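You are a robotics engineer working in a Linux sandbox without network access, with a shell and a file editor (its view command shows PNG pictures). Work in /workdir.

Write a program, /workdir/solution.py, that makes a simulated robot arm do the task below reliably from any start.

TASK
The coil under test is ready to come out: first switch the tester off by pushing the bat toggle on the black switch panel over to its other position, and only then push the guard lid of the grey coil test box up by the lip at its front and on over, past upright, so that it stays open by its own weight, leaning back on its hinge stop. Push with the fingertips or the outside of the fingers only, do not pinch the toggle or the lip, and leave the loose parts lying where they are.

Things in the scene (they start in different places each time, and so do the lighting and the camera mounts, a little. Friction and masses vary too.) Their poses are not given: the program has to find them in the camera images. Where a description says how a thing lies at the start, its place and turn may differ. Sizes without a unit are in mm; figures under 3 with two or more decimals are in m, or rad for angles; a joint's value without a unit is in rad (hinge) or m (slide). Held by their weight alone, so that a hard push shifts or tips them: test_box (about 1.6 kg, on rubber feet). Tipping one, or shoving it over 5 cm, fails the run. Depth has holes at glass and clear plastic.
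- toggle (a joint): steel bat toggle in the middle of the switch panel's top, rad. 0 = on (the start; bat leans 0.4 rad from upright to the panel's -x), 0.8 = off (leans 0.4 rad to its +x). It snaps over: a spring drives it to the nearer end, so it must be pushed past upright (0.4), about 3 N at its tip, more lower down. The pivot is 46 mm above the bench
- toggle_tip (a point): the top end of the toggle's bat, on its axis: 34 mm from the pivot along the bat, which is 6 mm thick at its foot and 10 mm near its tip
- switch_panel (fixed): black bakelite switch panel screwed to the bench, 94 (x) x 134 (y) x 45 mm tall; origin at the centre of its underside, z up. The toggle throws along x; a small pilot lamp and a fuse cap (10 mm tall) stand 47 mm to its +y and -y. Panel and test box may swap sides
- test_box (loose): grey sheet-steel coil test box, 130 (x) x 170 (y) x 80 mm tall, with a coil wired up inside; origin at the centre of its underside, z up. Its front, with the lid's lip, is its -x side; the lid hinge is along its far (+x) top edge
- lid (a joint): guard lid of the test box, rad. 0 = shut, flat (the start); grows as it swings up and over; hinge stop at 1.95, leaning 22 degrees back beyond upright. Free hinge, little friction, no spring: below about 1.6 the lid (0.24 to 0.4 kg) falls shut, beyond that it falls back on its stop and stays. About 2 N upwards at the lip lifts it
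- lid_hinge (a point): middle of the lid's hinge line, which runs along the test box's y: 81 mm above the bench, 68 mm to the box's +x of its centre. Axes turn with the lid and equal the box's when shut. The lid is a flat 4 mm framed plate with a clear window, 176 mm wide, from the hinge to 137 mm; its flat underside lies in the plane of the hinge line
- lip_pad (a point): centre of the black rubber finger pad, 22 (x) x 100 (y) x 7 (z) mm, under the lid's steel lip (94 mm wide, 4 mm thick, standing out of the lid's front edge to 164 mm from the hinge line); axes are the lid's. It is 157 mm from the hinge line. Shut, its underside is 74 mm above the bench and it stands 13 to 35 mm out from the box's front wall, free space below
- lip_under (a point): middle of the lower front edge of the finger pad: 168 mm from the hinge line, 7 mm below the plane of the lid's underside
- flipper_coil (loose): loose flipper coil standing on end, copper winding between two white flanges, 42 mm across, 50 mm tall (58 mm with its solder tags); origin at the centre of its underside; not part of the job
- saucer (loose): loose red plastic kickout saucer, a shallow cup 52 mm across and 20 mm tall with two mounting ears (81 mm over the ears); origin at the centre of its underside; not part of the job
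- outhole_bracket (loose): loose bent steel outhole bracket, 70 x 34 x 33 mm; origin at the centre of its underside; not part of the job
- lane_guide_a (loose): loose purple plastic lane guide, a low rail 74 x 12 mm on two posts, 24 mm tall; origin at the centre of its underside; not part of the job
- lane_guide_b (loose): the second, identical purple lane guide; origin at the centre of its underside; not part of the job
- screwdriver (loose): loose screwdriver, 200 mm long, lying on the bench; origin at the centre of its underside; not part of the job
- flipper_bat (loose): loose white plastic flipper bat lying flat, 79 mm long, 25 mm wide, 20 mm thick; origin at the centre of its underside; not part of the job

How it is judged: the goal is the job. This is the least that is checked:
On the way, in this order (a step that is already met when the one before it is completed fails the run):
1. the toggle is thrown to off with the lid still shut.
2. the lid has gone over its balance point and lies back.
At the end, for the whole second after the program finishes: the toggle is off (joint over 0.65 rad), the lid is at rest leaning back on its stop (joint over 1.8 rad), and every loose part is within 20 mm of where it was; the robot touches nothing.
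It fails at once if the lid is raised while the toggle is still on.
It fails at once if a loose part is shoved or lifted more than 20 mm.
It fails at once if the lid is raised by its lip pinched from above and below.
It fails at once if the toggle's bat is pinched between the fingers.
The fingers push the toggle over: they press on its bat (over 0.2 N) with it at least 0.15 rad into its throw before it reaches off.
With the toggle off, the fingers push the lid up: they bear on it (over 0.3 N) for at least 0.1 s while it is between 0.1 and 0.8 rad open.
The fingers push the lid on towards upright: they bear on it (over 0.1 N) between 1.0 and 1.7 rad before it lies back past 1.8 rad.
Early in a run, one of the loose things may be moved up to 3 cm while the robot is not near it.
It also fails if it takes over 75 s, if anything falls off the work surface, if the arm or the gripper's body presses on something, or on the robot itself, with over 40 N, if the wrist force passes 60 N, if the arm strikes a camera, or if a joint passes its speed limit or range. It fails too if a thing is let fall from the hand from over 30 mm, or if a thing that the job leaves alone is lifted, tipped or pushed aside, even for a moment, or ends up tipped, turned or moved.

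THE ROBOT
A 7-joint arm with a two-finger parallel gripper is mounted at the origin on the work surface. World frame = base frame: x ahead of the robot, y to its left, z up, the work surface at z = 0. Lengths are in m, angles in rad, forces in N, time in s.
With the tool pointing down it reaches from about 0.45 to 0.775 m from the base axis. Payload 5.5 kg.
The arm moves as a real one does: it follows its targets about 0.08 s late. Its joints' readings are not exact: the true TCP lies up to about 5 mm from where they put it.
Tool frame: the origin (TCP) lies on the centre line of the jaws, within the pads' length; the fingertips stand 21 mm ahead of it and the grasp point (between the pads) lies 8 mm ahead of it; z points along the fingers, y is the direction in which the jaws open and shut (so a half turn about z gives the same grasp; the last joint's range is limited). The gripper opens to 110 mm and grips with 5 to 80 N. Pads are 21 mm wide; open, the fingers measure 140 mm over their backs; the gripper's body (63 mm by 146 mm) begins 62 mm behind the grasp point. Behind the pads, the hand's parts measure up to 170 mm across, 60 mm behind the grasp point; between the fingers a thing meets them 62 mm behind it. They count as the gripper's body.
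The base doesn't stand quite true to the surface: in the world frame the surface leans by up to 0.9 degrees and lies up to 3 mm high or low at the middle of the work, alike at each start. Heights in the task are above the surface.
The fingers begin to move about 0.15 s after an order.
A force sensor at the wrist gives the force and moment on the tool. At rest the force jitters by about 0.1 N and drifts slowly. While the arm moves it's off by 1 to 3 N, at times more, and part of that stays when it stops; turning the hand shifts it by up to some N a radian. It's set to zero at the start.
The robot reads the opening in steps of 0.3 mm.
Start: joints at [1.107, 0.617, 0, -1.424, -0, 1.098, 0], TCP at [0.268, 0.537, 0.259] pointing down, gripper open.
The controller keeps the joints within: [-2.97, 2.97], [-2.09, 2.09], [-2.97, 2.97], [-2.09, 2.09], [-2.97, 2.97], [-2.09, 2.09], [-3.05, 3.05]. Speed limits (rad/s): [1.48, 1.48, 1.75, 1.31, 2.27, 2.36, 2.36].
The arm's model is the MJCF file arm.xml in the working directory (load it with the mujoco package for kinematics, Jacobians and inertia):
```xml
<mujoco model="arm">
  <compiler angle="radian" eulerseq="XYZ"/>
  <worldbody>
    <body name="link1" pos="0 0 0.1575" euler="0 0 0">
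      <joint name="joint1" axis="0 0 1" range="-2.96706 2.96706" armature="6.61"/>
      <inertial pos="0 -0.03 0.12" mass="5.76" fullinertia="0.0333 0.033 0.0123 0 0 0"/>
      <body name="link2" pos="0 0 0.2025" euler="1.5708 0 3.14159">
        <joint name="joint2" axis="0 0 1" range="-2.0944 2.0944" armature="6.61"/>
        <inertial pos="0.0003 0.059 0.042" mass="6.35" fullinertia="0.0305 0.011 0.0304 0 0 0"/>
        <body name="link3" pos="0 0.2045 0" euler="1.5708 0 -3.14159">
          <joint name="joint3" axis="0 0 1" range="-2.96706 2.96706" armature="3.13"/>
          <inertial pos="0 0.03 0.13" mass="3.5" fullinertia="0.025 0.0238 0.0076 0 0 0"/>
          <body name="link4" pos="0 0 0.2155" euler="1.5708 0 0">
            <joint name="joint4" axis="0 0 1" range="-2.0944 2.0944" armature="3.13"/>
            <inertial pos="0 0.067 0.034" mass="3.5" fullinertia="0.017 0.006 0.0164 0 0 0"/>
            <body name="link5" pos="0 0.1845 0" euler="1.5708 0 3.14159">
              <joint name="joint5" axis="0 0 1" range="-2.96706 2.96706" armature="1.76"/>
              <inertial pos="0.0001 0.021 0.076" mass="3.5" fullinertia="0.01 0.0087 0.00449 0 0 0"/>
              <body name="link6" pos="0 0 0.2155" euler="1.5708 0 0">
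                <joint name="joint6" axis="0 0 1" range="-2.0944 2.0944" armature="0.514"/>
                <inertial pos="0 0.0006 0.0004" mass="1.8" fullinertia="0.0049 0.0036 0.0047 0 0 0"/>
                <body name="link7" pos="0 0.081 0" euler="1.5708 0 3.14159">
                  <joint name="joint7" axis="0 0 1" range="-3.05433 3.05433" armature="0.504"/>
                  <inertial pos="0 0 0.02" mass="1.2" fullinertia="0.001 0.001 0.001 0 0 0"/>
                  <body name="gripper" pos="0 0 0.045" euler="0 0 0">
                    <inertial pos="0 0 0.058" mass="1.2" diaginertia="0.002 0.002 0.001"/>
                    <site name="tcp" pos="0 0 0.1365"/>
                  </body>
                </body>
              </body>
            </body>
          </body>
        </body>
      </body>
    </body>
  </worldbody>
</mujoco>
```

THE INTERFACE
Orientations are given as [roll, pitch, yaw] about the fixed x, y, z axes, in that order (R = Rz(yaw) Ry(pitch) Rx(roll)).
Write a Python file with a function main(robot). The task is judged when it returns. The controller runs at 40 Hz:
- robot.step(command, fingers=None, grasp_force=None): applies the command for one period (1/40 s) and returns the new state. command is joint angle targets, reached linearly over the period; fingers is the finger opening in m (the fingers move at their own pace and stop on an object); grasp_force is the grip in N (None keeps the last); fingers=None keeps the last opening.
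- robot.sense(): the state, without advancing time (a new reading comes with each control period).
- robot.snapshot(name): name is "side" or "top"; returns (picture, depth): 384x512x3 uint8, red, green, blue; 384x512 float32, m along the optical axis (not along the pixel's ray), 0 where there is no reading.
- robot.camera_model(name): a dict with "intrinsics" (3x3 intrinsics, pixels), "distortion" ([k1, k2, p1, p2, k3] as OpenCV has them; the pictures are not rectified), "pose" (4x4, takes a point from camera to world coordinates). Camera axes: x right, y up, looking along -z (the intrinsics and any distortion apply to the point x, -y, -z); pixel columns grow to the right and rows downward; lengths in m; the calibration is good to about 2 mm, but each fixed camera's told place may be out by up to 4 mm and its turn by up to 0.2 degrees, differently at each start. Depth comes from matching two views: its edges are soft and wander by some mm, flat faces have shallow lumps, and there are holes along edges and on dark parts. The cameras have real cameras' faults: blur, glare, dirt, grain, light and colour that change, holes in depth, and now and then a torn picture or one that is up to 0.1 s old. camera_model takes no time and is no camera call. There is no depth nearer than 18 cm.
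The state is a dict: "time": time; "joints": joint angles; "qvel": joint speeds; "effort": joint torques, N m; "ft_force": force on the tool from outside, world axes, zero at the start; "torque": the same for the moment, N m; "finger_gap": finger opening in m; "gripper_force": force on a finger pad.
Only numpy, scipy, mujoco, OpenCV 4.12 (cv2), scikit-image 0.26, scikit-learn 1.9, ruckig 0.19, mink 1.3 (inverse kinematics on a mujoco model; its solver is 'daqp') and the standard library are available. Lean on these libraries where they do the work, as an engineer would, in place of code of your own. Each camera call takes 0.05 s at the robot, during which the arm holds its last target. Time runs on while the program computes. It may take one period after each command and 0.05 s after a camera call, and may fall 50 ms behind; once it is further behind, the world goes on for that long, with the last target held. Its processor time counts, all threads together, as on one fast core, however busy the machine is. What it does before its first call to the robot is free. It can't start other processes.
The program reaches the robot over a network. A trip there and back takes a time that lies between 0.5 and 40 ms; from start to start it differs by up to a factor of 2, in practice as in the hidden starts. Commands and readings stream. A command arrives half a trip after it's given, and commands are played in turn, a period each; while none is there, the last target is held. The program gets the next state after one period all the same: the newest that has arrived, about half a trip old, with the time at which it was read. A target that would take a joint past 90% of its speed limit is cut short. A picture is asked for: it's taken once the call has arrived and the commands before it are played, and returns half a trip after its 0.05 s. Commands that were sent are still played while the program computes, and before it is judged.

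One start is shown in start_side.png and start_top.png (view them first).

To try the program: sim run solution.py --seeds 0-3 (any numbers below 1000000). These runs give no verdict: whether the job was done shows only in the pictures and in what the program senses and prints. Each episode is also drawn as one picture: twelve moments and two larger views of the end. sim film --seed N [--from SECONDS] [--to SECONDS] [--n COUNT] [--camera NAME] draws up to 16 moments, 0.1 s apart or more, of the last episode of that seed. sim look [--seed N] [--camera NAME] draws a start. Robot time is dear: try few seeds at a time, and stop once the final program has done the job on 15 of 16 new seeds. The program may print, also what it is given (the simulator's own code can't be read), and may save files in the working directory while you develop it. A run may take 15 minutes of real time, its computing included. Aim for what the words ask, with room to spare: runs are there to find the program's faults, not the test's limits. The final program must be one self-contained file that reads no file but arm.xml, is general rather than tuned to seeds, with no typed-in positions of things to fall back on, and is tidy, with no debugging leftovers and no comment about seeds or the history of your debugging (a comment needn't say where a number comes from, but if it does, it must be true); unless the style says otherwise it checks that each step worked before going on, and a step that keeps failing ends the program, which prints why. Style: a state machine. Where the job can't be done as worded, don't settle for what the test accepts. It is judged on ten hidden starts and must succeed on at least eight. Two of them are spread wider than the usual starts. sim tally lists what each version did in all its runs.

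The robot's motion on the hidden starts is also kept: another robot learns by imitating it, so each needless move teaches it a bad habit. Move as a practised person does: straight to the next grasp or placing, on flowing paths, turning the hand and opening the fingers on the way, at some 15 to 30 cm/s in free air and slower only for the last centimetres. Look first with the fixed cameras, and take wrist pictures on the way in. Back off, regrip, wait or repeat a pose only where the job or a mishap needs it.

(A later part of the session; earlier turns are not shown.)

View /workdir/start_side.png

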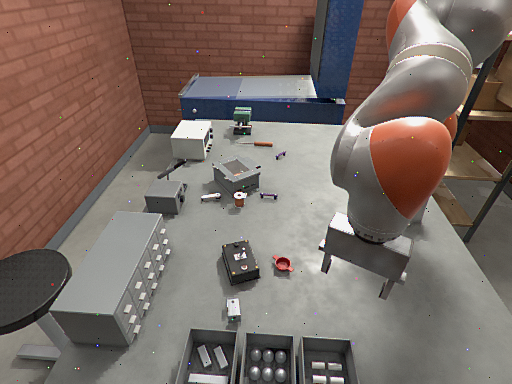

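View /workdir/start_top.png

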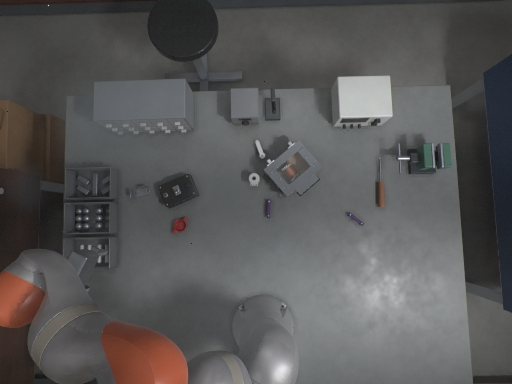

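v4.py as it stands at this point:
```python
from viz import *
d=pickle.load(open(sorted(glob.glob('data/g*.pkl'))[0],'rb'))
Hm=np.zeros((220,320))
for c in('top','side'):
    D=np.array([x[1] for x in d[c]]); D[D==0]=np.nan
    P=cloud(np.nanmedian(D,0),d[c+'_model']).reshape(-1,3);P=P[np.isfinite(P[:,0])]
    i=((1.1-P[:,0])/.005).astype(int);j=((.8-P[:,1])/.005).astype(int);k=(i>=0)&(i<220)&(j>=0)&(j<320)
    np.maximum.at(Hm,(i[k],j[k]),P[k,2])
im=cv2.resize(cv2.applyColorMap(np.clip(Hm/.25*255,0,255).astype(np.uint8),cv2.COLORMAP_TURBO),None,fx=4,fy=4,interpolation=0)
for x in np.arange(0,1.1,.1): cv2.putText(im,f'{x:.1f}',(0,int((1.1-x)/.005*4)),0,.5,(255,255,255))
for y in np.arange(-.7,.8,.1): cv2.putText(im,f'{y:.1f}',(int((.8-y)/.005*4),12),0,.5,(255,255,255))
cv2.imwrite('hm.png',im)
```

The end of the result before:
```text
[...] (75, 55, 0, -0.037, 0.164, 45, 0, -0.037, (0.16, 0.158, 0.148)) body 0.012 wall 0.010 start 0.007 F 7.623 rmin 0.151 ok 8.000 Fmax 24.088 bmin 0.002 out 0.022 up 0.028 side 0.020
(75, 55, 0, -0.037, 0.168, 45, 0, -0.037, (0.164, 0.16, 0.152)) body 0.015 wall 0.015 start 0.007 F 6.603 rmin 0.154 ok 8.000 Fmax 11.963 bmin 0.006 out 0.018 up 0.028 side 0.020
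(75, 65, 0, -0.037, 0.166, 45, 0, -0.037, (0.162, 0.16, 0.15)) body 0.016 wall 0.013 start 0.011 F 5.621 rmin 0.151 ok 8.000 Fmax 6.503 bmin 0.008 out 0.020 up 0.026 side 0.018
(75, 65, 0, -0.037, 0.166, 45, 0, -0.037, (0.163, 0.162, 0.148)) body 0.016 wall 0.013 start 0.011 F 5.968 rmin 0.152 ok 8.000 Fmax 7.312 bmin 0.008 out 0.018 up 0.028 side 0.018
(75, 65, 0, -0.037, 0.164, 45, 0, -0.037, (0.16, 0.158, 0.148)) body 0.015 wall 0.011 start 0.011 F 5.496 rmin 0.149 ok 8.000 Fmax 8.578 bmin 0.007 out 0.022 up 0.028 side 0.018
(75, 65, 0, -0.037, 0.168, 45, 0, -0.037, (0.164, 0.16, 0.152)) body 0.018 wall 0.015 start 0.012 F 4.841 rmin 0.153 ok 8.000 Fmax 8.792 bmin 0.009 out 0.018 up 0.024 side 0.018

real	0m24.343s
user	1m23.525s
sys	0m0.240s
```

```bash
cd /workdir; cat > solution.py <<'E'
"""Throw the tester's toggle to off, then push the test box's guard lid over onto its stop.

Both pushes are made with the outside of the shut fingers. The program is a state machine:

    SURVEY -> THROW_TOGGLE -> CHECK_TOGGLE -> OPEN_LID -> CHECK_LID -> DONE

A failed check leads back to the step before it; a step that keeps failing ends the program.
Units are m, rad, N and s. "Tip" is the middle of the end face of the shut fingers.
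"""
from collections import Counter, deque, namedtuple

import cv2
import mink
import mujoco
import numpy as np
from scipy import ndimage
from scipy.interpolate import BSpline, CubicSpline
from scipy.spatial.transform import Rotation, Slerp

cv2.setNumThreads(1)

# ---- Robot
PERIOD = 1 / 40
JOINT_SPEEDS = np.array([1.48, 1.48, 1.75, 1.31, 2.27, 2.36, 2.36])
TIP_AHEAD = 0.021               # tip ahead of the TCP
FINGER_BACK = 0.015             # back of a shut finger from the centre line
TIP_TO_WRIST = 0.2835
SHOULDER = np.array([0, 0, 0.36])
WRIST_REACH = (0.425, 0.812)    # shoulder to wrist, with the elbow clear of its limit
HAND_BOXES = np.array([         # centre along the tool's z from the tip; half sizes x, y, z
    [-0.037, 0.0105, 0.015, 0.037],     # shut fingers
    [-0.110, 0.0315, 0.073, 0.039],     # gripper body
    [-0.190, 0.050, 0.050, 0.045],      # flange
    [-0.290, 0.070, 0.070, 0.070]])     # wrist

# ---- Bench: the region that is searched, and how far its height can be from zero
WORK_X, WORK_Y = (0.32, 0.82), (-0.52, 0.52)
BENCH_HEIGHT_RANGE = 0.003

# ---- Switch panel, in its own frame
PANEL_TOP = 0.045
PIVOT_HEIGHT, BAT_LENGTH, BAT_LEAN = 0.046, 0.034, 0.4
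BAT_FACE_X = -0.0163            # where a finger first meets the bat when it is on
PUSH_HEIGHT = 0.065
BAT_SEARCH = 0.014              # the slow push starts this far before the expected touch
THROW = 0.016                   # travel after the touch: past upright, short of the off stop
TOUCH_FORCE = 0.9

# ---- Test box, in its own frame
LID_TOP = 0.084
HINGE = np.array([0.068, 0, 0.081])
LID_LENGTH, LID_WIDTH, LIP_REACH, LIP_WIDTH = 0.137, 0.176, 0.168, 0.100
WINDOW = (0.076, 0.109)
LID_STOP = 1.95
UNDER_LIP = 0.044               # tip height when it is slid in below the lip
LAST_SWING = 1.66               # tip angle about the hinge at the end; the lid leads by about 0.1
# Ways in under the lip: hand azimuth from the box's x (degrees), tip offset along the lip
# towards the hand, tip radius about the hinge. The slanting ones let the arm reach a box that
# stands near the base.
WAYS_IN = [(0, 0.0, 0.159), (20, 0.010, 0.163), (35, 0.022, 0.165),
           (50, 0.032, 0.166), (62, 0.036, 0.167), (75, 0.038, 0.168)]
HAND_TILTS = (65, 56)           # degrees from straight down; the steeper hand clears more

# ---- Motion
FREE_SPEED, SWING_SPEED, NEAR_SPEED, PUSH_SPEED = 0.28, 0.17, 0.07, 0.035
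ACCELERATION = 0.6
CLEARANCE = 0.016
BUMP_FORCE = 15.0
MAX_TRIES = 3

Match = namedtuple("Match", "pose score")     # pose is (x, y, yaw)


class GiveUp(Exception):
    """The job can't go on; the message says why."""


# ======================================================================== Seeing

def turn(yaw):
    return Rotation.from_euler("z", yaw).as_matrix()


def wrap(angle):
    return (angle + np.pi) % (2 * np.pi) - np.pi


class Bench:
    """The work surface: slopes in x and y, and height at the middle of the work."""

    def __init__(self, plane):
        self.plane = np.asarray(plane)

    @staticmethod
    def basis(points):
        x, y = points[..., 0] - np.mean(WORK_X), points[..., 1] - np.mean(WORK_Y)
        return np.stack([x, y, np.ones_like(x)], axis=-1)

    @classmethod
    def fit(cls, points):
        points = points[np.all(np.abs(cls.basis(points)[:, :2]) < (0.22, 0.45), axis=1)
                        & (np.abs(points[:, 2]) < 0.035)]
        basis, z = cls.basis(points), points[:, 2]
        keep = np.ones(len(z), bool)
        for _ in range(4):
            plane = np.linalg.lstsq(basis[keep], z[keep], rcond=None)[0]
            error = z - basis @ plane
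            keep = np.abs(error) < 2.5 * error[keep].std()
        return cls(plane)

    def z(self, points):
        return self.basis(points) @ self.plane

    def place(self, pose, local):
        """World position of points given in the frame of a thing that stands at pose."""
        world = np.asarray(local, float) @ turn(pose[2]).T + [pose[0], pose[1], 0]
        world[..., 2] += self.z(world)
        return world


class Camera:
    """A fixed camera. Its depth has a bias, so heights count from the bench as it sees it."""

    def __init__(self, robot, name):
        self.robot, self.name = robot, name
        model = robot.camera_model(name)
        self.matrix, self.distortion = model["intrinsics"], model["distortion"]
        self.axes = model["pose"][:3, :3] * [1, -1, -1]
        self.origin = model["pose"][:3, 3]
        pixels = np.mgrid[:384, :512][::-1].reshape(2, -1).T.astype(np.float32)
        rays = cv2.undistortPoints(pixels[:, None], self.matrix, self.distortion)
        self.rays = cv2.convertPointsToHomogeneous(rays).reshape(384, 512, 3) @ self.axes.T
        self.bench = None

    def look(self, frames):
        """Average some frames into self.picture, self.points and self.height (NaN in holes)."""
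        pictures, depths = map(np.array, zip(*(self.robot.snapshot(self.name)
                                               for _ in range(frames))))
        readings = np.count_nonzero(depths, axis=0)
        depth = depths.sum(axis=0) / np.where(2 * readings >= frames, readings, np.nan)
        self.picture = pictures.mean(axis=0, dtype=np.float32)
        self.points = self.origin + self.rays * depth[..., None]
        if self.bench is None:
            self.bench = Bench.fit(self.points[::3, ::3].reshape(-1, 3))
        self.height = self.points[..., 2] - self.bench.z(self.points)

    def sample(self, image, points):
        """Values of an image at the pixels where a 2-D array of world points appears."""
        local = (points - self.origin) @ self.axes
        x, y = local[..., 0] / local[..., 2], local[..., 1] / local[..., 2]
        k1, k2, p1, p2, k3 = self.distortion
        r2 = x * x + y * y
        radial = 1 + r2 * (k1 + r2 * (k2 + r2 * k3))
        u = x * radial + 2 * p1 * x * y + p2 * (r2 + 2 * x * x)
        v = y * radial + 2 * p2 * x * y + p1 * (r2 + 2 * y * y)
        pixels = np.stack([u, v], axis=-1) * self.matrix.diagonal()[:2] + self.matrix[:2, 2]
        return cv2.remap(np.float32(image), np.float32(pixels), None, cv2.INTER_LINEAR)


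def grid(half_x, half_y, step, z):
    """Points of a level grid about the origin; rows run along x."""
    x, y = (step * np.arange(-round(h / step), round(h / step) + 1) for h in (half_x, half_y))
    return np.stack(np.meshgrid(x, y, [z], indexing="ij"), axis=-1)[:, :, 0]


def rectangle(points, size, x=0.0):
    return np.float32((np.abs(points[..., 0] - x) <= size[0] / 2)
                      & (np.abs(points[..., 1]) <= size[1] / 2))


def disc(points, radius, x, y):
    return np.float32(np.hypot(points[..., 0] - x, points[..., 1] - y) <= radius)


def lid_outline(points):
    """The shut lid from above: frame and lip, without the window."""
    return (rectangle(points, (LID_LENGTH, LID_WIDTH)) - lid_window(points)
            + rectangle(points, (LIP_REACH - LID_LENGTH, LIP_WIDTH), -LIP_REACH / 2)).clip(0, 1)


def lid_window(points):
    return rectangle(points, WINDOW)


def panel_outline(points):
    return rectangle(points, (0.090, 0.130))


def panel_marks(points):
    """What is bright on the panel's black top: switch plate, corner screws, pilot lamp."""
    screws = disc(np.abs(points), 0.0045, 0.036, 0.056)
    return rectangle(points, (0.039, 0.026)) + screws + 0.6 * disc(points, 0.008, 0, 0.047)


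def search(camera, bench, image, pattern, z, half_turns):
    """Coarse pose of a flat pattern at height z, anywhere in the work area."""
    step = 0.005
    area = bench.place((np.mean(WORK_X), np.mean(WORK_Y), 0),
                       grid(np.ptp(WORK_X) / 2 + 0.06, np.ptp(WORK_Y) / 2 + 0.06, step, z))
    plan, patch = camera.sample(image, area), grid(0.12, 0.12, step, z)
    best = Match(None, -np.inf)
    for yaw in np.arange(0, half_turns * np.pi, np.radians(7.5)):
        scores = cv2.matchTemplate(plan, pattern(patch @ turn(yaw)), cv2.TM_SQDIFF)
        miss, _, (column, row), _ = cv2.minMaxLoc(scores)
        score = 1 - miss / pattern(patch).sum()
        if score > best.score:
            centre = area[row + len(patch) // 2, column + len(patch) // 2]
            best = Match(np.array([centre[0], centre[1], wrap(yaw)]), score)
    return best


def refine(camera, bench, image, pattern, z, half_size, pose):
    """Fine pose of a flat pattern near pose: the best shift first, then ECC alignment."""
    step, slack, blur = 0.0015, 0.018, 2.0
    patch = grid(*half_size, step, z)
    around = grid(half_size[0] + slack, half_size[1] + slack, step, z)
    template = cv2.GaussianBlur(pattern(patch), (0, 0), blur)
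    plan = camera.sample(image, bench.place(pose, around))
    shift = cv2.minMaxLoc(cv2.matchTemplate(plan, template, cv2.TM_CCOEFF_NORMED))[3]
    try:
        score, warp = cv2.findTransformECC(
            template, plan, np.float32(np.c_[np.eye(2), shift]), cv2.MOTION_EUCLIDEAN,
            (cv2.TERM_CRITERIA_COUNT | cv2.TERM_CRITERIA_EPS, 30, 1e-4), None, 5)
    except cv2.error:
        return Match(pose, 0.0)
    column, row = warp @ [patch.shape[1] // 2, patch.shape[0] // 2, 1]
    centre = bench.place(pose, around[0, 0] + [row * step, column * step, 0])
    return Match(np.array([*centre[:2], wrap(pose[2] - np.arctan2(warp[1, 0], warp[0, 0]))]), score)


def fuse(top, side, least_score):
    """One pose from the two cameras' matches, or None if neither is good."""
    if top.score < least_score:
        return side.pose if side.score >= least_score else None
    gap = side.pose - top.pose
    gap[2] = wrap(gap[2])
    if side.score < least_score or np.any(np.abs(gap) > (0.015, 0.020, 0.12)):
        return top.pose
    return top.pose + gap * (0.45, 0.25, 0.2)   # the side camera's slant view is poorer along y


class Scene:
    """What the fixed cameras tell: the bench, the panel, the box and whatever else stands there."""

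    def __init__(self, robot):
        self.top, self.side = self.cameras = Camera(robot, "top"), Camera(robot, "side")
        self.bench = self.panel = self.box = None
        self.clutter = np.empty((0, 3))

    def look(self, frames):
        for camera in self.cameras:
            camera.look(frames)
        if self.bench is None:
            plane = np.mean([camera.bench.plane for camera in self.cameras], axis=0)
            plane[2] = plane[2].clip(-BENCH_HEIGHT_RANGE, BENCH_HEIGHT_RANGE)
            self.bench = Bench(plane)

    def find_panel(self):
        """By its height, then by its bright marks; the pilot lamp tells its ends apart."""
        def marks(camera, pose):
            return refine(camera, self.bench, np.sqrt(camera.picture[..., 0]), panel_marks,
                          PANEL_TOP, (0.042, 0.0615), pose)

        height, grey = self.top.height, self.top.picture.mean(axis=2)
        dark_hole = np.isnan(height) & (grey < 0.6 * np.median(grey[np.abs(height) < 0.01]))
        rough = search(self.top, self.bench, (np.abs(height - PANEL_TOP) < 0.018) | dark_hole,
                       panel_outline, PANEL_TOP, half_turns=1)
        top = max((marks(self.top, rough.pose + (0, 0, half)) for half in (0, np.pi)),
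                  key=lambda match: match.score)
        self.panel = fuse(top, marks(self.side, top.pose), least_score=0.6)
        return self.panel is not None

    def find_box(self):
        """By the shut lid's outline, then by the hole that its window leaves in the depth."""
        def window(camera, pose):
            hole = ndimage.binary_opening(np.isnan(camera.height))
            return refine(camera, self.bench, hole, lid_window, LID_TOP, (0.054, 0.070), pose)

        def windows(pose):
            return fuse(*(window(camera, pose) for camera in self.cameras), least_score=0.85)

        pose = None if self.box is None else windows(self.box)
        if pose is None:
            rough = max((search(camera, self.bench, np.abs(camera.height - LID_TOP) < 0.016,
                                lid_outline, LID_TOP, half_turns=2) for camera in self.cameras),
                        key=lambda match: match.score)
            pose = windows(rough.pose)
        if pose is not None:
            self.box = pose
        return pose is not None

    def note_clutter(self, tip):
        """Add the points of all that stands on the bench, but for the box and the robot."""
        height = self.top.height
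        robot = ndimage.binary_dilation(height > 0.19, iterations=8)
        standing = (height > 0.012) & ~robot
        standing = ndimage.binary_opening(standing, np.ones((2, 2)))
        points = self.top.points[standing]
        points[:, 2] = height[standing] + self.bench.z(points)
        in_box = rectangle((points - [*self.box[:2], 0]) @ turn(self.box[2]), (0.21, 0.205), -0.01)
        keep = ((in_box == 0) & (np.linalg.norm(points[:, :2] - tip[:2], axis=1) > 0.11)
                & (points[:, 0] > 0.2) & (np.abs(points[:, 1]) < 0.7))
        points = np.vstack([self.clutter, points[keep]])
        self.clutter = points[np.unique(np.round(points / 0.008), axis=0, return_index=True)[1]]

    def box_points(self):
        """Points over the shut lid, lip and hinge stops."""
        points = grid(0.105, 0.09, 0.006, LID_TOP + 0.002).reshape(-1, 3)
        on_lid = lid_outline(points) + lid_window(points) + rectangle(points, (0.02, 0.13), 0.08)
        return self.bench.place(self.box, points[on_lid > 0])

    def seen_heights(self, camera, pose, local):
        """How much higher than each given point the thing is that the camera sees in its direction."""
        return camera.sample(camera.height, self.bench.place(pose, local)) - local[..., 2]

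    def lid_is_open(self):
        """The cameras look through where the shut lid's lip was, and not through the open lid."""
        def share_seen_through(local, least_points):
            rise = np.concatenate([self.seen_heights(camera, self.box, local[None])[0]
                                   for camera in self.cameras])
            rise = rise[rise < 0.015]
            return np.mean(rise < -0.025) if len(rise) >= least_points else None

        shut = grid(0.1, 0.09, 0.005, LID_TOP)
        solid = ndimage.binary_erosion(lid_outline(shut), iterations=2)
        lip = shut[solid & (shut[..., 0] < -LID_LENGTH / 2)]
        opened = HINGE + Rotation.from_euler("y", LID_STOP).apply(shut[solid] - HINGE)
        lip_gone, lid_missing = share_seen_through(lip, 15), share_seen_through(opened, 40)
        if lip_gone is not None:
            return lip_gone > 0.6
        return lid_missing is not None and lid_missing < 0.4


# ======================================================================== Planning

def curve(points, count):
    """Points at even spacing along the smooth curve that the given control points shape."""
    degree = min(3, len(points) - 1)
    knots = np.r_[[0] * degree, np.linspace(0, 1, len(points) - degree + 1), [1] * degree]
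    dense = BSpline(knots, np.array(points), degree)(np.linspace(0, 1, 200))
    along = lengths(dense)
    return CubicSpline(along, dense)(np.linspace(0, along[-1], count))


def lengths(points):
    return np.r_[0, np.cumsum(np.linalg.norm(np.diff(points, axis=0), axis=1))]


def attitude(azimuth, tilt, roll):
    """The hand tilted from straight down towards an azimuth; its jaw axis is level at no roll."""
    return Rotation.from_euler("ZYZ", [azimuth, np.pi - tilt, roll])


def clearance(tips, attitudes, obstacles):
    """Least distance between the hand, at any of the poses, and the obstacle points."""
    least = np.inf
    for tip, axes in zip(tips, attitudes):
        near = (obstacles - tip) @ axes
        near = near[np.abs(near[:, :2]).max(axis=1) < 0.12]
        for centre, *half in HAND_BOXES:
            outside = (np.abs(near - (0, 0, centre)) - half).clip(0)
            least = np.linalg.norm(outside, axis=1).min(initial=least)
    return least


class Path:
    """A joint path with the tip's top speed at each waypoint, indexed by the tip's travel."""

    def __init__(self, joints, tips, speeds):
        along = lengths(tips)
        self.length, self.end = along[-1], joints[-1]
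        self.joints = CubicSpline(along, joints)
        self.along = np.linspace(0, self.length, 400)
        bend = np.linalg.norm(CubicSpline(along, tips)(self.along, 2), axis=1)
        rates, joint_bend = np.abs(self.joints(self.along, 1)), np.abs(self.joints(self.along, 2))
        speeds = np.min([np.interp(self.along, along, speeds),
                         np.sqrt(ACCELERATION / (bend + 1e-6)),
                         0.6 / (rates / JOINT_SPEEDS).max(axis=1),
                         np.sqrt(4.0 / (joint_bend.max(axis=1) + 1e-6))], axis=0)
        braking = 2 * ACCELERATION * self.along
        self.speeds = np.sqrt(np.minimum.accumulate((speeds ** 2 + braking)[::-1])[::-1] - braking)
        self.effort = np.abs(np.diff(joints, axis=0)).sum() + 4 * self.length


class Arm:
    """The arm's kinematics, and the following of paths."""

    def __init__(self):
        model = mujoco.MjModel.from_xml_path("arm.xml")
        model.site("tcp").pos[2] += TIP_AHEAD
        model.site("tcp").sameframe = 0
        self.configuration = mink.Configuration(model)
        self.task = mink.FrameTask("tcp", "site", position_cost=1.0, orientation_cost=0.1)
        self.limits = [mink.ConfigurationLimit(model, min_distance_from_limits=0.04)]
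        self.robot = self.target = self.state = None

    def connect(self, robot):
        self.robot, self.state = robot, robot.sense()
        self.target = self.state["joints"].copy()

    def pose(self, joints):
        """Tip position and tool axes."""
        self.configuration.update(joints)
        site = self.configuration.data.site("tcp")
        return site.xpos.copy(), site.xmat.reshape(3, 3).copy()

    def track(self, start, tips, attitudes):
        """Joints, tips and tool axes that come closest to each of the poses in turn."""
        self.configuration.update(start)
        reached = []
        for tip, quaternion in zip(tips, attitudes.as_quat(scalar_first=True)):
            self.task.set_target(mink.SE3(np.r_[quaternion, tip]))
            for _ in range(3):
                self.configuration.integrate_inplace(mink.solve_ik(
                    self.configuration, [self.task], 1.0, "daqp", 1e-5, limits=self.limits), 1.0)
            joints = self.configuration.q
            reached.append((joints, *self.pose(joints)))
        return map(np.array, zip(*reached))

    def path(self, free, work, goal, speeds, obstacles):
        """Path from the present target along the free tips, turning to the goal attitude on the
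        way, and on along the work tips at the given speeds. None if out of reach or blocked."""
        share = np.linspace(0, 1, len(free))
        start = Rotation.from_matrix(self.pose(self.target)[1])
        turning = Slerp([0, 1], Rotation.concatenate([start, goal]))
        share = np.r_[share * share * (3 - 2 * share), np.ones(len(work))]
        joints, tips, axes = self.track(self.target, np.vstack([free, work]), turning(share))
        at_work = slice(len(free), None)
        if (np.abs(tips[at_work] - work).max() > 0.001
                or np.abs(axes[at_work] - goal.as_matrix()).max() > 0.02
                or clearance(tips[2:len(free)], axes[2:len(free)], obstacles) < CLEARANCE):
            return None
        return Path(joints, tips, np.r_[np.full(len(free) - 1, FREE_SPEED), speeds[0], speeds])

    def line(self, *shifts, speed):
        """Path that moves the tip by the shifts, rounding their corners, without turning the hand."""
        tip, axes = self.pose(self.target)
        tips = curve(tip + np.cumsum([np.zeros(3), *shifts], axis=0), 10)
        joints, tips, _ = self.track(self.target, tips, Rotation.from_matrix([axes] * len(tips)))
        return Path(joints, tips, np.full(len(tips), speed))

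    def step(self, joints):
        self.target = joints
        self.state = self.robot.step(joints, fingers=0.0, grasp_force=20)

    def hold(self, seconds):
        for _ in range(round(seconds / PERIOD)):
            self.step(self.target)

    def follow(self, path, watch=None):
        """Run along a path. watch(travel) may return the travel at which to stop early.
        Returns False if the hand bumped into something; it has then gone a little way back."""
        travel, speed, stop = 0.0, 0.0, path.length
        recent = deque([0.0] * 5, maxlen=5)
        forces = deque([self.state["ft_force"]] * 40, maxlen=40)
        while recent[0] < stop:
            speed = min(speed + ACCELERATION * PERIOD, np.interp(travel, path.along, path.speeds),
                        np.sqrt(2 * ACCELERATION * (stop - travel)))
            travel = min(travel + speed * PERIOD, stop)
            recent.append(travel)
            self.step(path.joints(np.mean(recent)))
            forces.append(self.state["ft_force"])
            if np.linalg.norm(forces[-1] - forces[0]) > BUMP_FORCE:
                here = np.mean(recent)
                for back in 0.01 * np.sin(np.linspace(0.2, np.pi / 2, 8)):
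                    self.step(path.joints(max(here - back, 0)))
                return False
            early = watch(np.mean(recent)) if watch else None
            if early is not None:
                stop = np.clip(early, travel, path.length)
        return True


def in_reach(tips, goal):
    reach = np.linalg.norm(tips - goal.apply([0, 0, TIP_TO_WRIST]) - SHOULDER, axis=1)
    return WRIST_REACH[0] < reach.min() and reach.max() < WRIST_REACH[1]


def nearer_half_turn(arm, goal):
    """The goal attitude or its twin, half a turn about the fingers, whichever is less of a turn."""
    now = Rotation.from_matrix(arm.pose(arm.target)[1])
    return min((goal, goal * Rotation.from_euler("z", np.pi)),
               key=lambda twin: (now.inv() * twin).magnitude())


def plan_toggle(arm, scene, offset):
    """Path that comes down behind the bat and pushes along the panel's x with a finger's back.
    offset (y, z) shifts the push. The hand leans back only if reach or room call for it."""
    def at(x, rise=0.0):
        face_on_bat = (BAT_FACE_X - FINGER_BACK + x, offset[0], PUSH_HEIGHT + offset[1] + rise)
        return scene.bench.place(scene.panel, face_on_bat)

    start = arm.pose(arm.target)[0]
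    above = at(-0.045, 0.10)
    free = curve([start, (start + above) / 2, above, at(-0.04), at(-BAT_SEARCH - 0.004)], 36)
    work = np.array([at(x) for x in np.linspace(-BAT_SEARCH, THROW + 0.010, 9)])
    obstacles = np.vstack([scene.clutter, scene.box_points()])
    obstacles = obstacles[np.linalg.norm(obstacles[:, :2] - scene.panel[:2], axis=1) > 0.09]
    for lean in np.radians([0, 8, 16]):
        paths = []
        for roll in (-np.pi / 2, np.pi / 2):
            goal = attitude(scene.panel[2], lean, roll)
            if (in_reach(work, goal)
                    and clearance(work, [goal.as_matrix()] * len(work), obstacles) > CLEARANCE / 2):
                paths.append(arm.path(free, work, goal, np.full(len(work), PUSH_SPEED), obstacles))
        if any(paths):
            return min(filter(None, paths), key=lambda path: path.effort)
    raise GiveUp("no clear way to the toggle")


def lid_stroke(scene, goal, offset, radius):
    """Tip positions and speeds: in under the lip along the fingers, then round the hinge.
    The radius shrinks as the lid rolls onto the fingers' upper edge, which keeps that on the pad."""
    first = np.arcsin((UNDER_LIP - HINGE[2]) / radius)
    angle = np.r_[np.linspace(first, 0, 6)[:-1], np.linspace(0, LAST_SWING, 14)]
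    radius = radius - np.interp(angle, [first, 0, 0.5, LAST_SWING], [0, 0.004, 0.006, 0.017])
    swing = scene.bench.place(scene.box, HINGE + np.c_[
        -radius * np.cos(angle), np.full(len(angle), offset), radius * np.sin(angle)])
    slide = swing[0] - np.outer(np.linspace(0.035, 0, 6)[:-1], goal.apply([0, 0, 1]))
    speeds = np.interp(angle, [-0.1, 0.25, 1.2, 1.55],
                       [NEAR_SPEED, SWING_SPEED, SWING_SPEED, NEAR_SPEED])
    return np.vstack([slide, swing]), np.r_[np.full(len(slide), NEAR_SPEED), speeds]


def plan_lid(arm, scene):
    """The path of least effort from here, under the lip and over with the lid."""
    start, axes = arm.pose(arm.target)
    obstacles = np.vstack([scene.clutter, scene.box_points()])
    lip = scene.bench.place(scene.box, HINGE - (LIP_REACH, 0, 0))
    near_lip = scene.clutter[np.linalg.norm(scene.clutter - lip, axis=1) < 0.4]
    ways = WAYS_IN + [(-azimuth, -offset, radius) for azimuth, offset, radius in WAYS_IN[1:]]
    for margin, tilt in [(m, t) for m in (CLEARANCE, CLEARANCE / 2) for t in HAND_TILTS]:
        paths = []
        for azimuth, offset, radius in ways:
            goal = nearer_half_turn(
                arm, attitude(scene.box[2] + np.radians(azimuth), np.radians(tilt), 0))
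            work, speeds = lid_stroke(scene, goal, -offset, radius)
            if (not in_reach(work, goal)
                    or clearance(work[:8], [goal.as_matrix()] * 8, near_lip) < margin):
                continue
            back, up = goal.apply([0, 0, -1]), np.array([0, 0, 1.0])
            for rise in (0.05, 0.10):
                leave = start - 0.02 * turn(scene.panel[2])[:, 0] + (rise + 0.03) * up
                free = curve([start, leave, work[0] + 0.05 * back + rise * up,
                              work[0] + 0.035 * back, work[0] + 0.008 * back], 26)
                paths.append(arm.path(free, work, goal, speeds, obstacles))
                if paths[-1]:
                    break
        if any(paths):
            return min(filter(None, paths), key=lambda path: path.effort)
    raise GiveUp("no clear way in under the lip")


# ======================================================================== The job

class BatFeeler:
    """Watches the wrist force during the slow push and ends it a throw after the first touch."""

    def __init__(self, arm, path, direction):
        self.arm, self.path, self.direction = arm, path, direction
        self.search_from = path.length - (BAT_SEARCH + THROW + 0.010)
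        self.end = arm.pose(path.end)[0]
        self.loads, self.travels = [], []
        self.touch = self.idle_load = None

    def __call__(self, commanded):
        if commanded < self.search_from:
            return None
        tip = self.arm.pose(self.arm.state["joints"])[0]
        self.travels.append(self.path.length - (self.end - tip) @ self.direction)
        self.loads.append(-self.arm.state["ft_force"] @ self.direction)
        if self.touch is None and len(self.loads) > 6:
            self.idle_load = np.median(self.loads[-9:-3])
            if min(self.loads[-2:]) > self.idle_load + TOUCH_FORCE:
                self.touch = self.travels[-3]
        return None if self.touch is None else self.touch + THROW

    def snapped(self):
        """The bat was felt, and has since gone from the finger."""
        load = -self.arm.state["ft_force"] @ self.direction
        return self.touch is not None and load < max(self.loads) - TOUCH_FORCE


class Job:
    """The states; each does its part and returns the next."""

    def __init__(self, robot, arm):
        self.arm, self.scene = arm, Scene(robot)
        self.tries = Counter()
        self.feeler = None

    def run(self):
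        state = self.survey
        while state:
            state = state()

    def attempt(self, what):
        self.tries[what] += 1
        if self.tries[what] > MAX_TRIES:
            raise GiveUp(f"could not {what} in {MAX_TRIES} tries")
        return self.tries[what] - 1

    def tip(self):
        return self.arm.pose(self.arm.target)[0]

    def survey(self):
        self.attempt("find the switch panel and the test box")
        self.scene.look(frames=2)
        if not (self.scene.find_panel() and self.scene.find_box()):
            return self.survey
        self.scene.note_clutter(self.tip())
        return self.throw_toggle

    def throw_toggle(self):
        offsets = [(0, 0), (0.008, -0.003), (-0.008, -0.003)]
        path = plan_toggle(self.arm, self.scene, offsets[self.attempt("throw the toggle")])
        self.feeler = BatFeeler(self.arm, path, turn(self.scene.panel[2])[:, 0])
        self.arm.follow(path, self.feeler)
        return self.check_toggle

    def check_toggle(self):
        self.scene.look(frames=1)
        self.arm.hold(PERIOD)
        if not self.feeler.snapped():
            print("The toggle was not felt to snap over.")
            self.arm.follow(self.arm.line([0, 0, 0.06], speed=SWING_SPEED))
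            return self.throw_toggle
        self.scene.find_box()
        self.scene.note_clutter(self.tip())
        return self.open_lid

    def open_lid(self):
        self.attempt("open the lid")
        self.arm.follow(plan_lid(self.arm, self.scene))
        back = -self.arm.pose(self.arm.target)[1][:, 2]
        self.arm.follow(self.arm.line(0.05 * back, speed=SWING_SPEED))
        return self.check_lid

    def check_lid(self):
        self.scene.look(frames=1)
        if self.scene.lid_is_open():
            print("Done: the toggle is off and the lid lies back on its stop.")
            return None
        print("The lid is not open.")
        self.scene.find_box()
        return self.open_lid


def main(robot):
    arm = Arm()
    arm.connect(robot)
    try:
        Job(robot, arm).run()
    except GiveUp as reason:
        print(f"Stopped: {reason}.")
E
cat > offline.py <<'E'
import pickle,glob,time,sys,numpy as np,cv2
import solution as S
np.set_printoptions(precision=3,suppress=True,linewidth=200)
class Fake:
    def __init__(s,d): s.d=d;s.n={'top':0,'side':0};s.q=d['state']['joints'];s.log=[]
    def camera_model(s,c): return s.d[c+'_model']
    def snapshot(s,c): s.n[c]+=1;return s.d[c][(s.n[c]-1)%len(s.d[c])]
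    def sense(s): return dict(joints=s.q,ft_force=np.zeros(3))
    def step(s,q,**k): s.q=q;s.log.append(q);return s.sense()
if __name__=='__main__':
  of=S.fuse
  def fu(a,b,least_score): print('   top',a.pose,round(a.score,2),'side-top',(b.pose-a.pose)*[1e3,1e3,57.3],round(b.score,2));return of(a,b,least_score)
  S.fuse=fu
  for f in sorted(glob.glob('data/g*.pkl')):
    r=Fake(pickle.load(open(f,'rb')));arm=S.Arm();arm.connect(r);T=[time.process_time()];t=lambda:T.append(time.process_time())
    sc=S.Scene(r);t();sc.look(2);t();sc.find_panel();t();sc.find_box();t();sc.note_clutter(arm.pose(arm.target)[0]);t()
    p=S.plan_toggle(arm,sc,(0,0));t();arm.follow(p);n=len(r.log);t();print(p.end,n/40)
    p=S.plan_lid(arm,sc);t();arm.follow(p);Q=np.array(r.log);print(p.end,(len(Q)-n)/40,'vmax',(abs(np.diff(Q,axis=0))*40/S.JOINT_SPEEDS).max(0),'lidopen',sc.lid_is_open())
    print('times',np.diff(T),len(sc.clutter))
E
OMP_NUM_THREADS=1 python offline.py
```

```text
   top [ 0.597 -0.184  0.319] 0.94 side-top [ 0.377 11.597 -0.258] 0.68
   top [ 0.559  0.211 -0.44 ] 0.99 side-top [-1.428  6.123  1.172] 0.98
[ 0.04   0.973 -0.55  -1.429  0.581  0.905  0.575] 4.775
[ 1.399  1.353 -1.29  -1.552  0.133  0.67   1.456] 6.125 vmax [0.612 0.588 0.228 0.572 0.138 0.287 0.284] lidopen False
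times [0.731 0.788 0.092 0.174 0.023 0.176 0.01  0.45 ] 5656
   top [ 0.677  0.082 -0.475] 0.88 side-top [ 1.804  2.196 -0.008] 0.71
   top [ 0.56  -0.222 -0.067] 0.99 side-top [ 2.038 -1.042  1.554] 0.98
[ 0.162  1.012 -0.068 -1.193  0.071  0.939 -1.012] 3.925
[ 0.528  0.968 -0.66  -1.513 -0.83   0.873 -1.05 ] 4.9 vmax [0.561 0.506 0.361 0.6   0.479 0.209 0.342] lidopen False
times [0.671 0.035 0.077 0.159 0.021 0.086 0.004 0.41 ] 5640
   top [ 0.556  0.344 -0.115] 0.84 side-top [ 1.967 -3.647 -0.871] 0.76
   top [ 0.602 -0.152  0.347] 0.99 side-top [ 2.018 -5.465  0.415] 0.97
[ 0.534  0.959  0.041 -1.311 -0.044  0.873 -0.867] 3.1
[-0.808  1.161  0.501 -0.992  0.664  1.368 -2.001] 6.425 vmax [0.611 0.407 0.204 0.606 0.225 0.289 0.386] lidopen False
times [0.928 0.044 0.076 0.17  0.028 0.126 0.004 0.375] 5643
   top [ 0.669 -0.218 -0.616] 0.9 side-top [-0.916  9.994 -1.733] 0.59
   top [ 0.53   0.087 -0.602] 0.99 side-top [ 0.647  6.327 -0.177] 0.99
[-0.226  1.053 -0.169 -1.104  0.175  0.997 -1.361] 4.775
[ 0.763  1.053 -0.485 -1.209 -0.635  1.434 -0.999] 5.75 vmax [0.605 0.366 0.166 0.427 0.257 0.232 0.244] lidopen False
times [0.051 0.038 0.077 0.16  0.026 0.103 0.005 0.477] 6013
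   top [ 0.583 -0.299 -0.451] 0.92 side-top [ 5.892 -0.25  -0.69 ] 0.53
   top [ 0.612  0.174 -0.231] 0.99 side-top [ 4.684 -2.011 -0.027] 0.99
[-0.355  0.964 -0.2   -1.312  0.212  0.886 -1.725] 4.95
[ 0.904  1.188 -0.639 -1.011 -0.567  1.254 -1.214] 6.175 vmax [0.611 0.373 0.197 0.514 0.21  0.255 0.319] lidopen False
times [0.301 0.036 0.069 0.156 0.023 0.118 0.005 0.273] 5564
   top [ 0.637  0.18  -0.626] 0.84 side-top [-0.633  0.705 -0.835] 0.7
   top [ 0.539 -0.146 -0.072] 0.98 side-top [ 0.451 -1.665 -0.514] 0.98
[ 0.328  0.976 -0.078 -1.277  0.083  0.892 -0.71 ] 3.575
[ 0.611  0.937 -0.575 -1.53  -0.832  1.015 -0.98 ] 4.925 vmax [0.447 0.401 0.242 0.535 0.438 0.171 0.223] lidopen False
times [0.124 0.039 0.069 0.165 0.025 0.083 0.004 0.307] 5503
   top [ 0.53  -0.146 -0.23 ] 0.91 side-top [-0.226  0.535 -0.96 ] 0.79
   top [0.554 0.258 0.02 ] 0.99 side-top [ 0.192 -0.567  0.02 ] 0.99
[-0.168  0.782 -0.14  -1.691  0.157  0.679 -1.728] 4.45
[ 1.126  1.088 -0.598 -1.22  -0.683  1.133 -1.132] 6.075 vmax [0.618 0.409 0.2   0.514 0.221 0.27  0.371] lidopen False
times [0.461 0.035 0.065 0.14  0.021 0.112 0.006 0.314] 5724
   top [0.636 0.254 0.449] 0.91 side-top [-1.429  3.728 -0.074] 0.77
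   top [ 0.635 -0.106 -0.238] 0.99 side-top [ 0.218  1.156 -0.014] 0.97
[ 0.311  1.022  0.13  -1.188 -0.137  0.94  -1.56 ] 3.575
[-0.843  1.114  0.518 -1.098  0.726  1.206 -1.988] 5.875 vmax [0.612 0.392 0.196 0.535 0.279 0.176 0.494] lidopen False
times [0.05  0.041 0.091 0.16  0.021 0.101 0.005 0.302] 5670
```

```bash
cd /workdir; mkdir -p logs; cat > tail.txt <<'E'

_main = main
def main(robot):
    import pickle, time
    L = dict(steps=[], snaps=[], ev=[])
    class P:
        def sense(s): return robot.sense()
        def camera_model(s, c): L[c+'_model'] = robot.camera_model(c); return L[c+'_model']
        def snapshot(s, c):
            r = robot.snapshot(c); L['snaps'].append((c, len(L['steps']), r)); return r
        def step(s, q, **k):
            r = robot.step(q, **k); L['steps'].append((np.array(q), r)); return r
    def hook(n):
        f = getattr(Job, n)
        def g(self):
            t0 = robot.sense()['time']; i0 = len(L['steps'])
            r = f(self); s = self.scene
            L['ev'].append((n, i0, len(L['steps']), s.panel, s.box, s.bench.plane))
            print(n, round(t0, 2), np.round(s.panel, 4), np.round(s.box, 4), np.round(s.bench.plane[2], 4))
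            if n == 'throw_toggle':
                e = self.feeler; L['feel'] = (e.travels, e.loads, e.touch, e.search_from)
                print('  touch', None if e.touch is None else round((e.touch - e.search_from - BAT_SEARCH) * 1e3, 1))
            return r
        setattr(Job, n, g)
    for n in ('survey', 'throw_toggle', 'check_toggle', 'open_lid', 'check_lid'): hook(n)
    _main(P())
    name = f'logs/r{time.time_ns()}.pkl'; print(name)
    pickle.dump(L, open(name, 'wb'))
E
cat solution.py tail.txt > dev.py; sim run dev.py --seeds 0-1
```

```text
seed 0: ran (25.69 s, 0.97 s of it while the program computed)
  peaks (forces smoothed over 0.04 s; joint_speed as a share of its limit): {'wrist_N': 9.66, 'joint_speed': 0.61}
  printed:
    survey 0.04 [ 0.597  -0.1817  0.3182] [ 0.5581  0.2128 -0.4378] -0.0001
    throw_toggle 0.53 [ 0.597  -0.1817  0.3182] [ 0.5581  0.2128 -0.4378] -0.0001
      touch 2.1
    check_toggle 5.13 [ 0.597  -0.1817  0.3182] [ 0.558   0.2123 -0.4347] -0.0001
    open_lid 5.34 [ 0.597  -0.1817  0.3182] [ 0.558   0.2123 -0.4347] -0.0001
    The lid is not open.
    check_lid 12.45 [ 0.597  -0.1817  0.3182] [ 0.558   0.2123 -0.4347] -0.0001
    open_lid 12.71 [ 0.597  -0.1817  0.3182] [ 0.558   0.2123 -0.4347] -0.0001
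    The lid is not open.
    check_lid 18.29 [ 0.597  -0.1817  0.3182] [ 0.558   0.2123 -0.4347] -0.0001
    open_lid 18.53 [ 0.597  -0.1817  0.3182] [ 0.558   0.2123 -0.4347] -0.0001
    The lid is not open.
    check_lid 24.12 [ 0.597  -0.1817  0.3182] [ 0.558   0.2123 -0.4347] -0.0001
    Stopped: could not open the lid in 3 tries.
    logs/r1799216170817211931.pkl
seed 1: ran (12.51 s, 0.49 s of it while the program computed)
  peaks (forces smoothed over 0.04 s; joint_speed as a share of its limit): {'wrist_N': 8.45, 'joint_speed': 0.61}
  printed:
    survey 0.05 [ 0.5567  0.3436 -0.1188] [ 0.6026 -0.1529  0.3447] -0.003
    throw_toggle 0.46 [ 0.5567  0.3436 -0.1188] [ 0.6026 -0.1529  0.3447] -0.003
      touch 5.7
    check_toggle 3.48 [ 0.5567  0.3436 -0.1188] [ 0.6017 -0.1512  0.3468] -0.003
    open_lid 3.67 [ 0.5567  0.3436 -0.1188] [ 0.6017 -0.1512  0.3468] -0.003
    Done: the toggle is off and the lid lies back on its stop.
    check_lid 11.04 [ 0.5567  0.3436 -0.1188] [ 0.6017 -0.1512  0.3468] -0.003
    logs/r1799216153933597560.pkl
seed 0 drawn, picture: /workdir/pics/film_10_0.png
seed 1 drawn, picture: /workdir/pics/film_10_1.png
2 run
```

View /workdir/pics/film_10_0.png

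View /workdir/pics/film_10_1.png

```bash
cd /workdir; python -c "import matplotlib; print(matplotlib.__version__)"; cat > plot.py <<'E'
import pickle,sys,numpy as np,cv2,solution as S
def panel(xs,ys,yl,title,w=900,h=260,marks=()):
    im=np.full((h,w,3),255,np.uint8);x0,x1=np.min(xs),np.max(xs)
    X=lambda x:((np.array(x)-x0)/(x1-x0+1e-9)*(w-40)+35).astype(int);Y=lambda y:(h-10-(np.array(y)-yl[0])/(yl[1]-yl[0])*(h-20)).astype(int)
    for v in np.linspace(*yl,9): cv2.line(im,(30,int(Y(v))),(w,int(Y(v))),(225,)*3);cv2.putText(im,f'{v:.2g}',(0,int(Y(v))+4),0,.35,(0,0,0))
    for v in np.linspace(x0,x1,11): cv2.putText(im,f'{v:.1f}',(int(X(v))-10,h-1),0,.35,(0,0,0))
    for v in marks: cv2.line(im,(int(X(v)),0),(int(X(v)),h),(0,0,0))
    for y,c in zip(ys,[(0,0,255),(0,160,0),(255,0,0),(0,0,0)]): cv2.polylines(im,[np.c_[X(xs),Y(y)].astype(np.int32)],False,c,1,cv2.LINE_AA)
    cv2.putText(im,title,(40,15),0,.5,(0,0,0));return im
arm=S.Arm();rows=[]
for f in sys.argv[1:]:
    L=pickle.load(open(f,'rb'));t=np.array([s['time'] for q,s in L['steps']]);F=np.array([s['ft_force'] for q,s in L['steps']])
    P=np.array([arm.pose(s['joints'])[0] for q,s in L['steps']]);v=np.linalg.norm(np.gradient(P,axis=0),axis=1)*40
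    k=t<14;tr,ld,to,sf=L['feel']
    rows.append(np.hstack([panel(t[k],[*F[k].T,v[k]*20],(-10,10),f[-12:]+' F xyz, speed*20',1200),panel((np.array(tr)-sf-S.BAT_SEARCH)*1e3,[ld],(-2,6),'load vs travel',600,marks=[] if to is None else [(to-sf-S.BAT_SEARCH)*1e3])]))
cv2.imwrite('plot.png',np.vstack(rows))
E
python plot.py logs/*.pkl
```

View /workdir/plot.png

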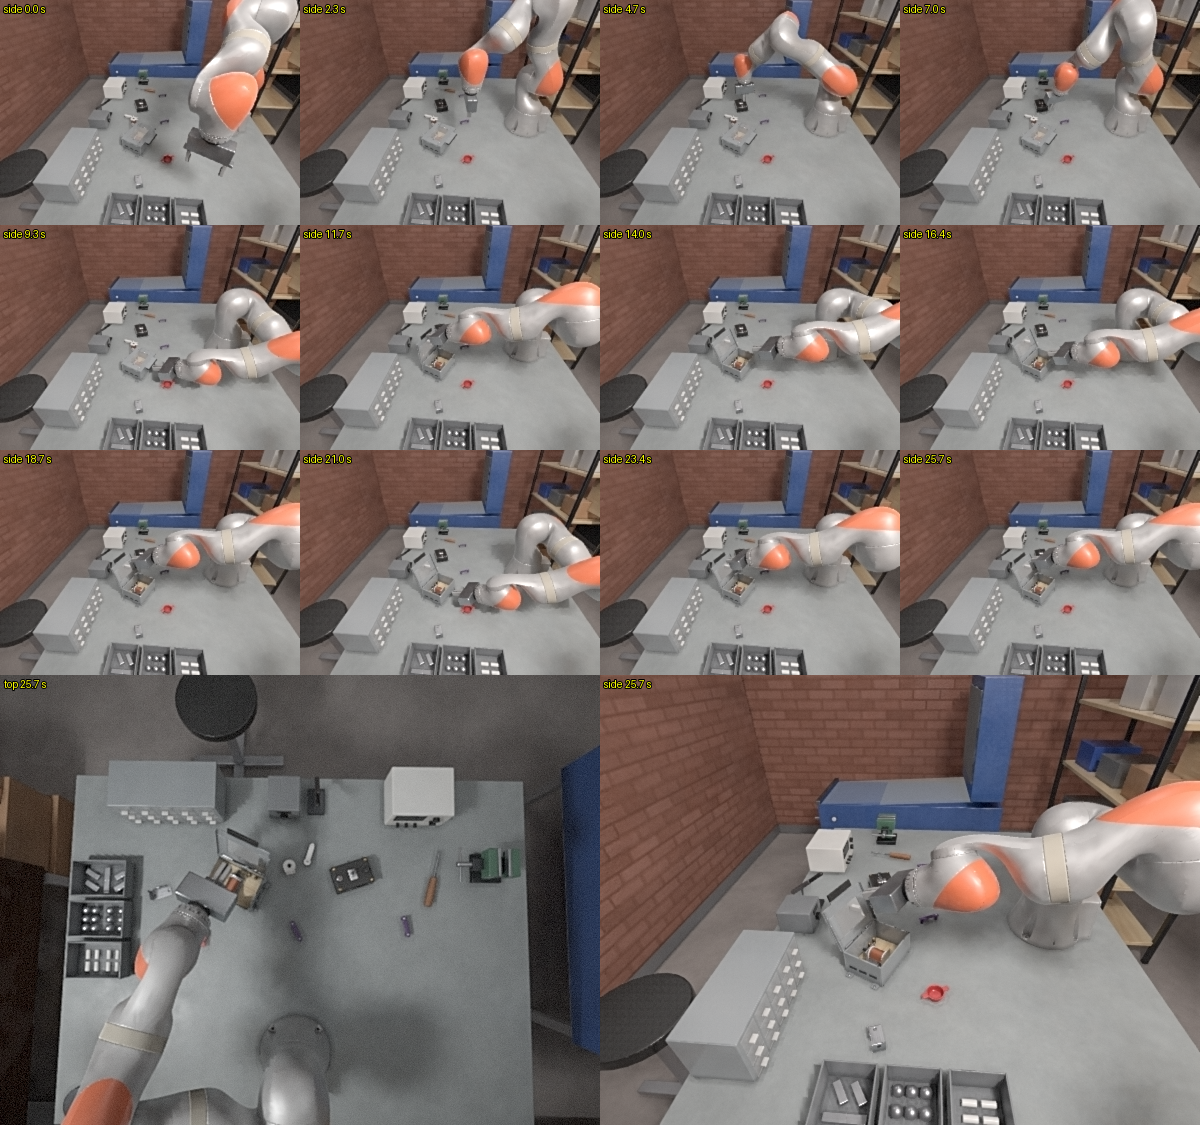

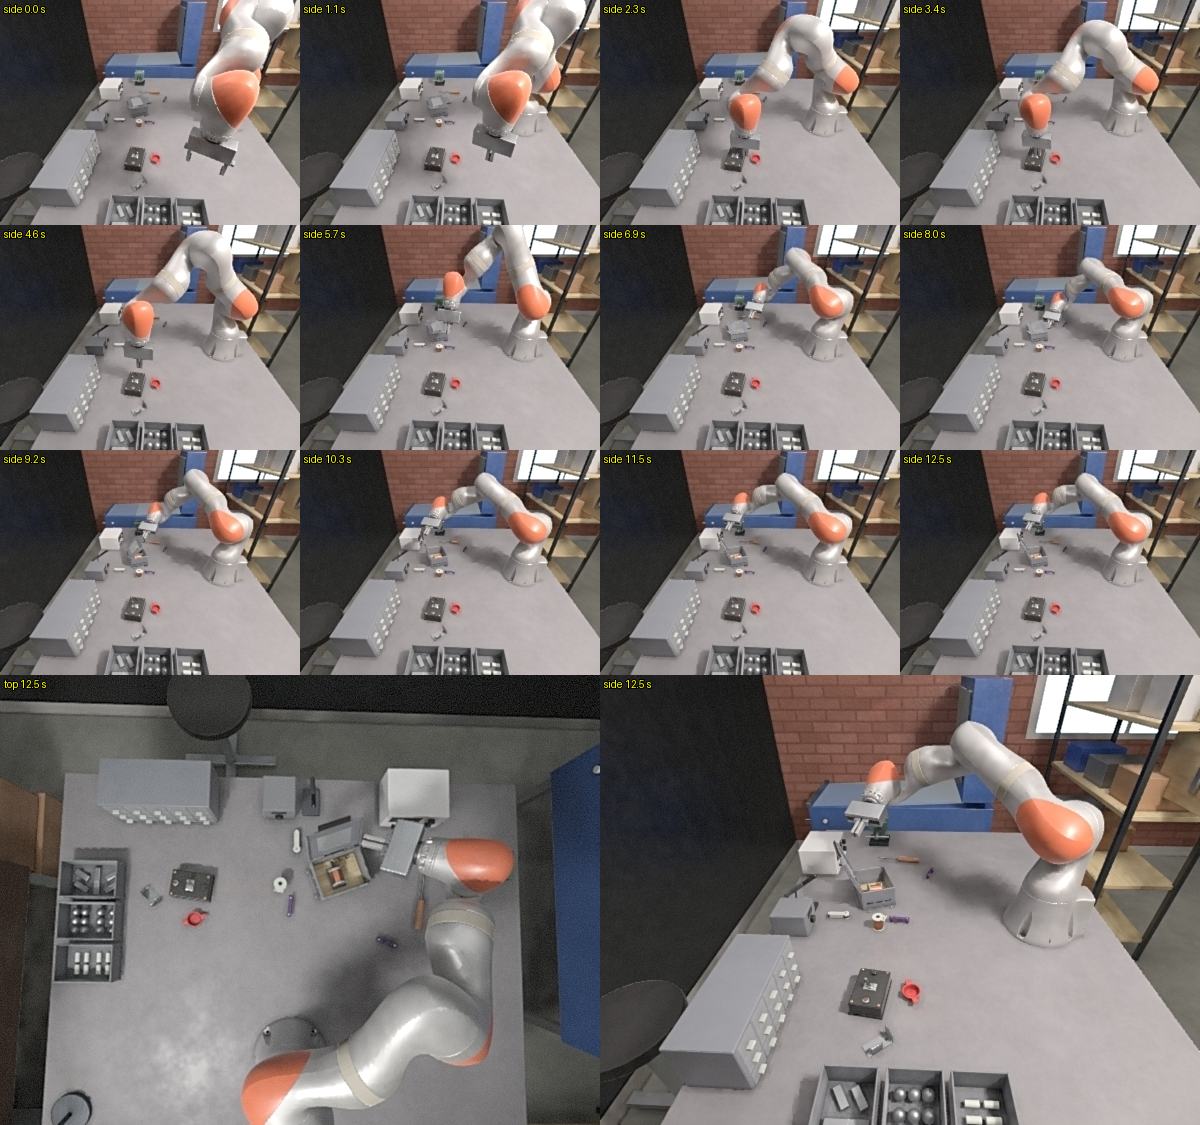

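```text
Traceback (most recent call last):
  File "<string>", line 1, in <module>
    import matplotlib; print(matplotlib.__version__)
    ^^^^^^^^^^^^^^^^^
ModuleNotFoundError: No module named 'matplotlib'
```

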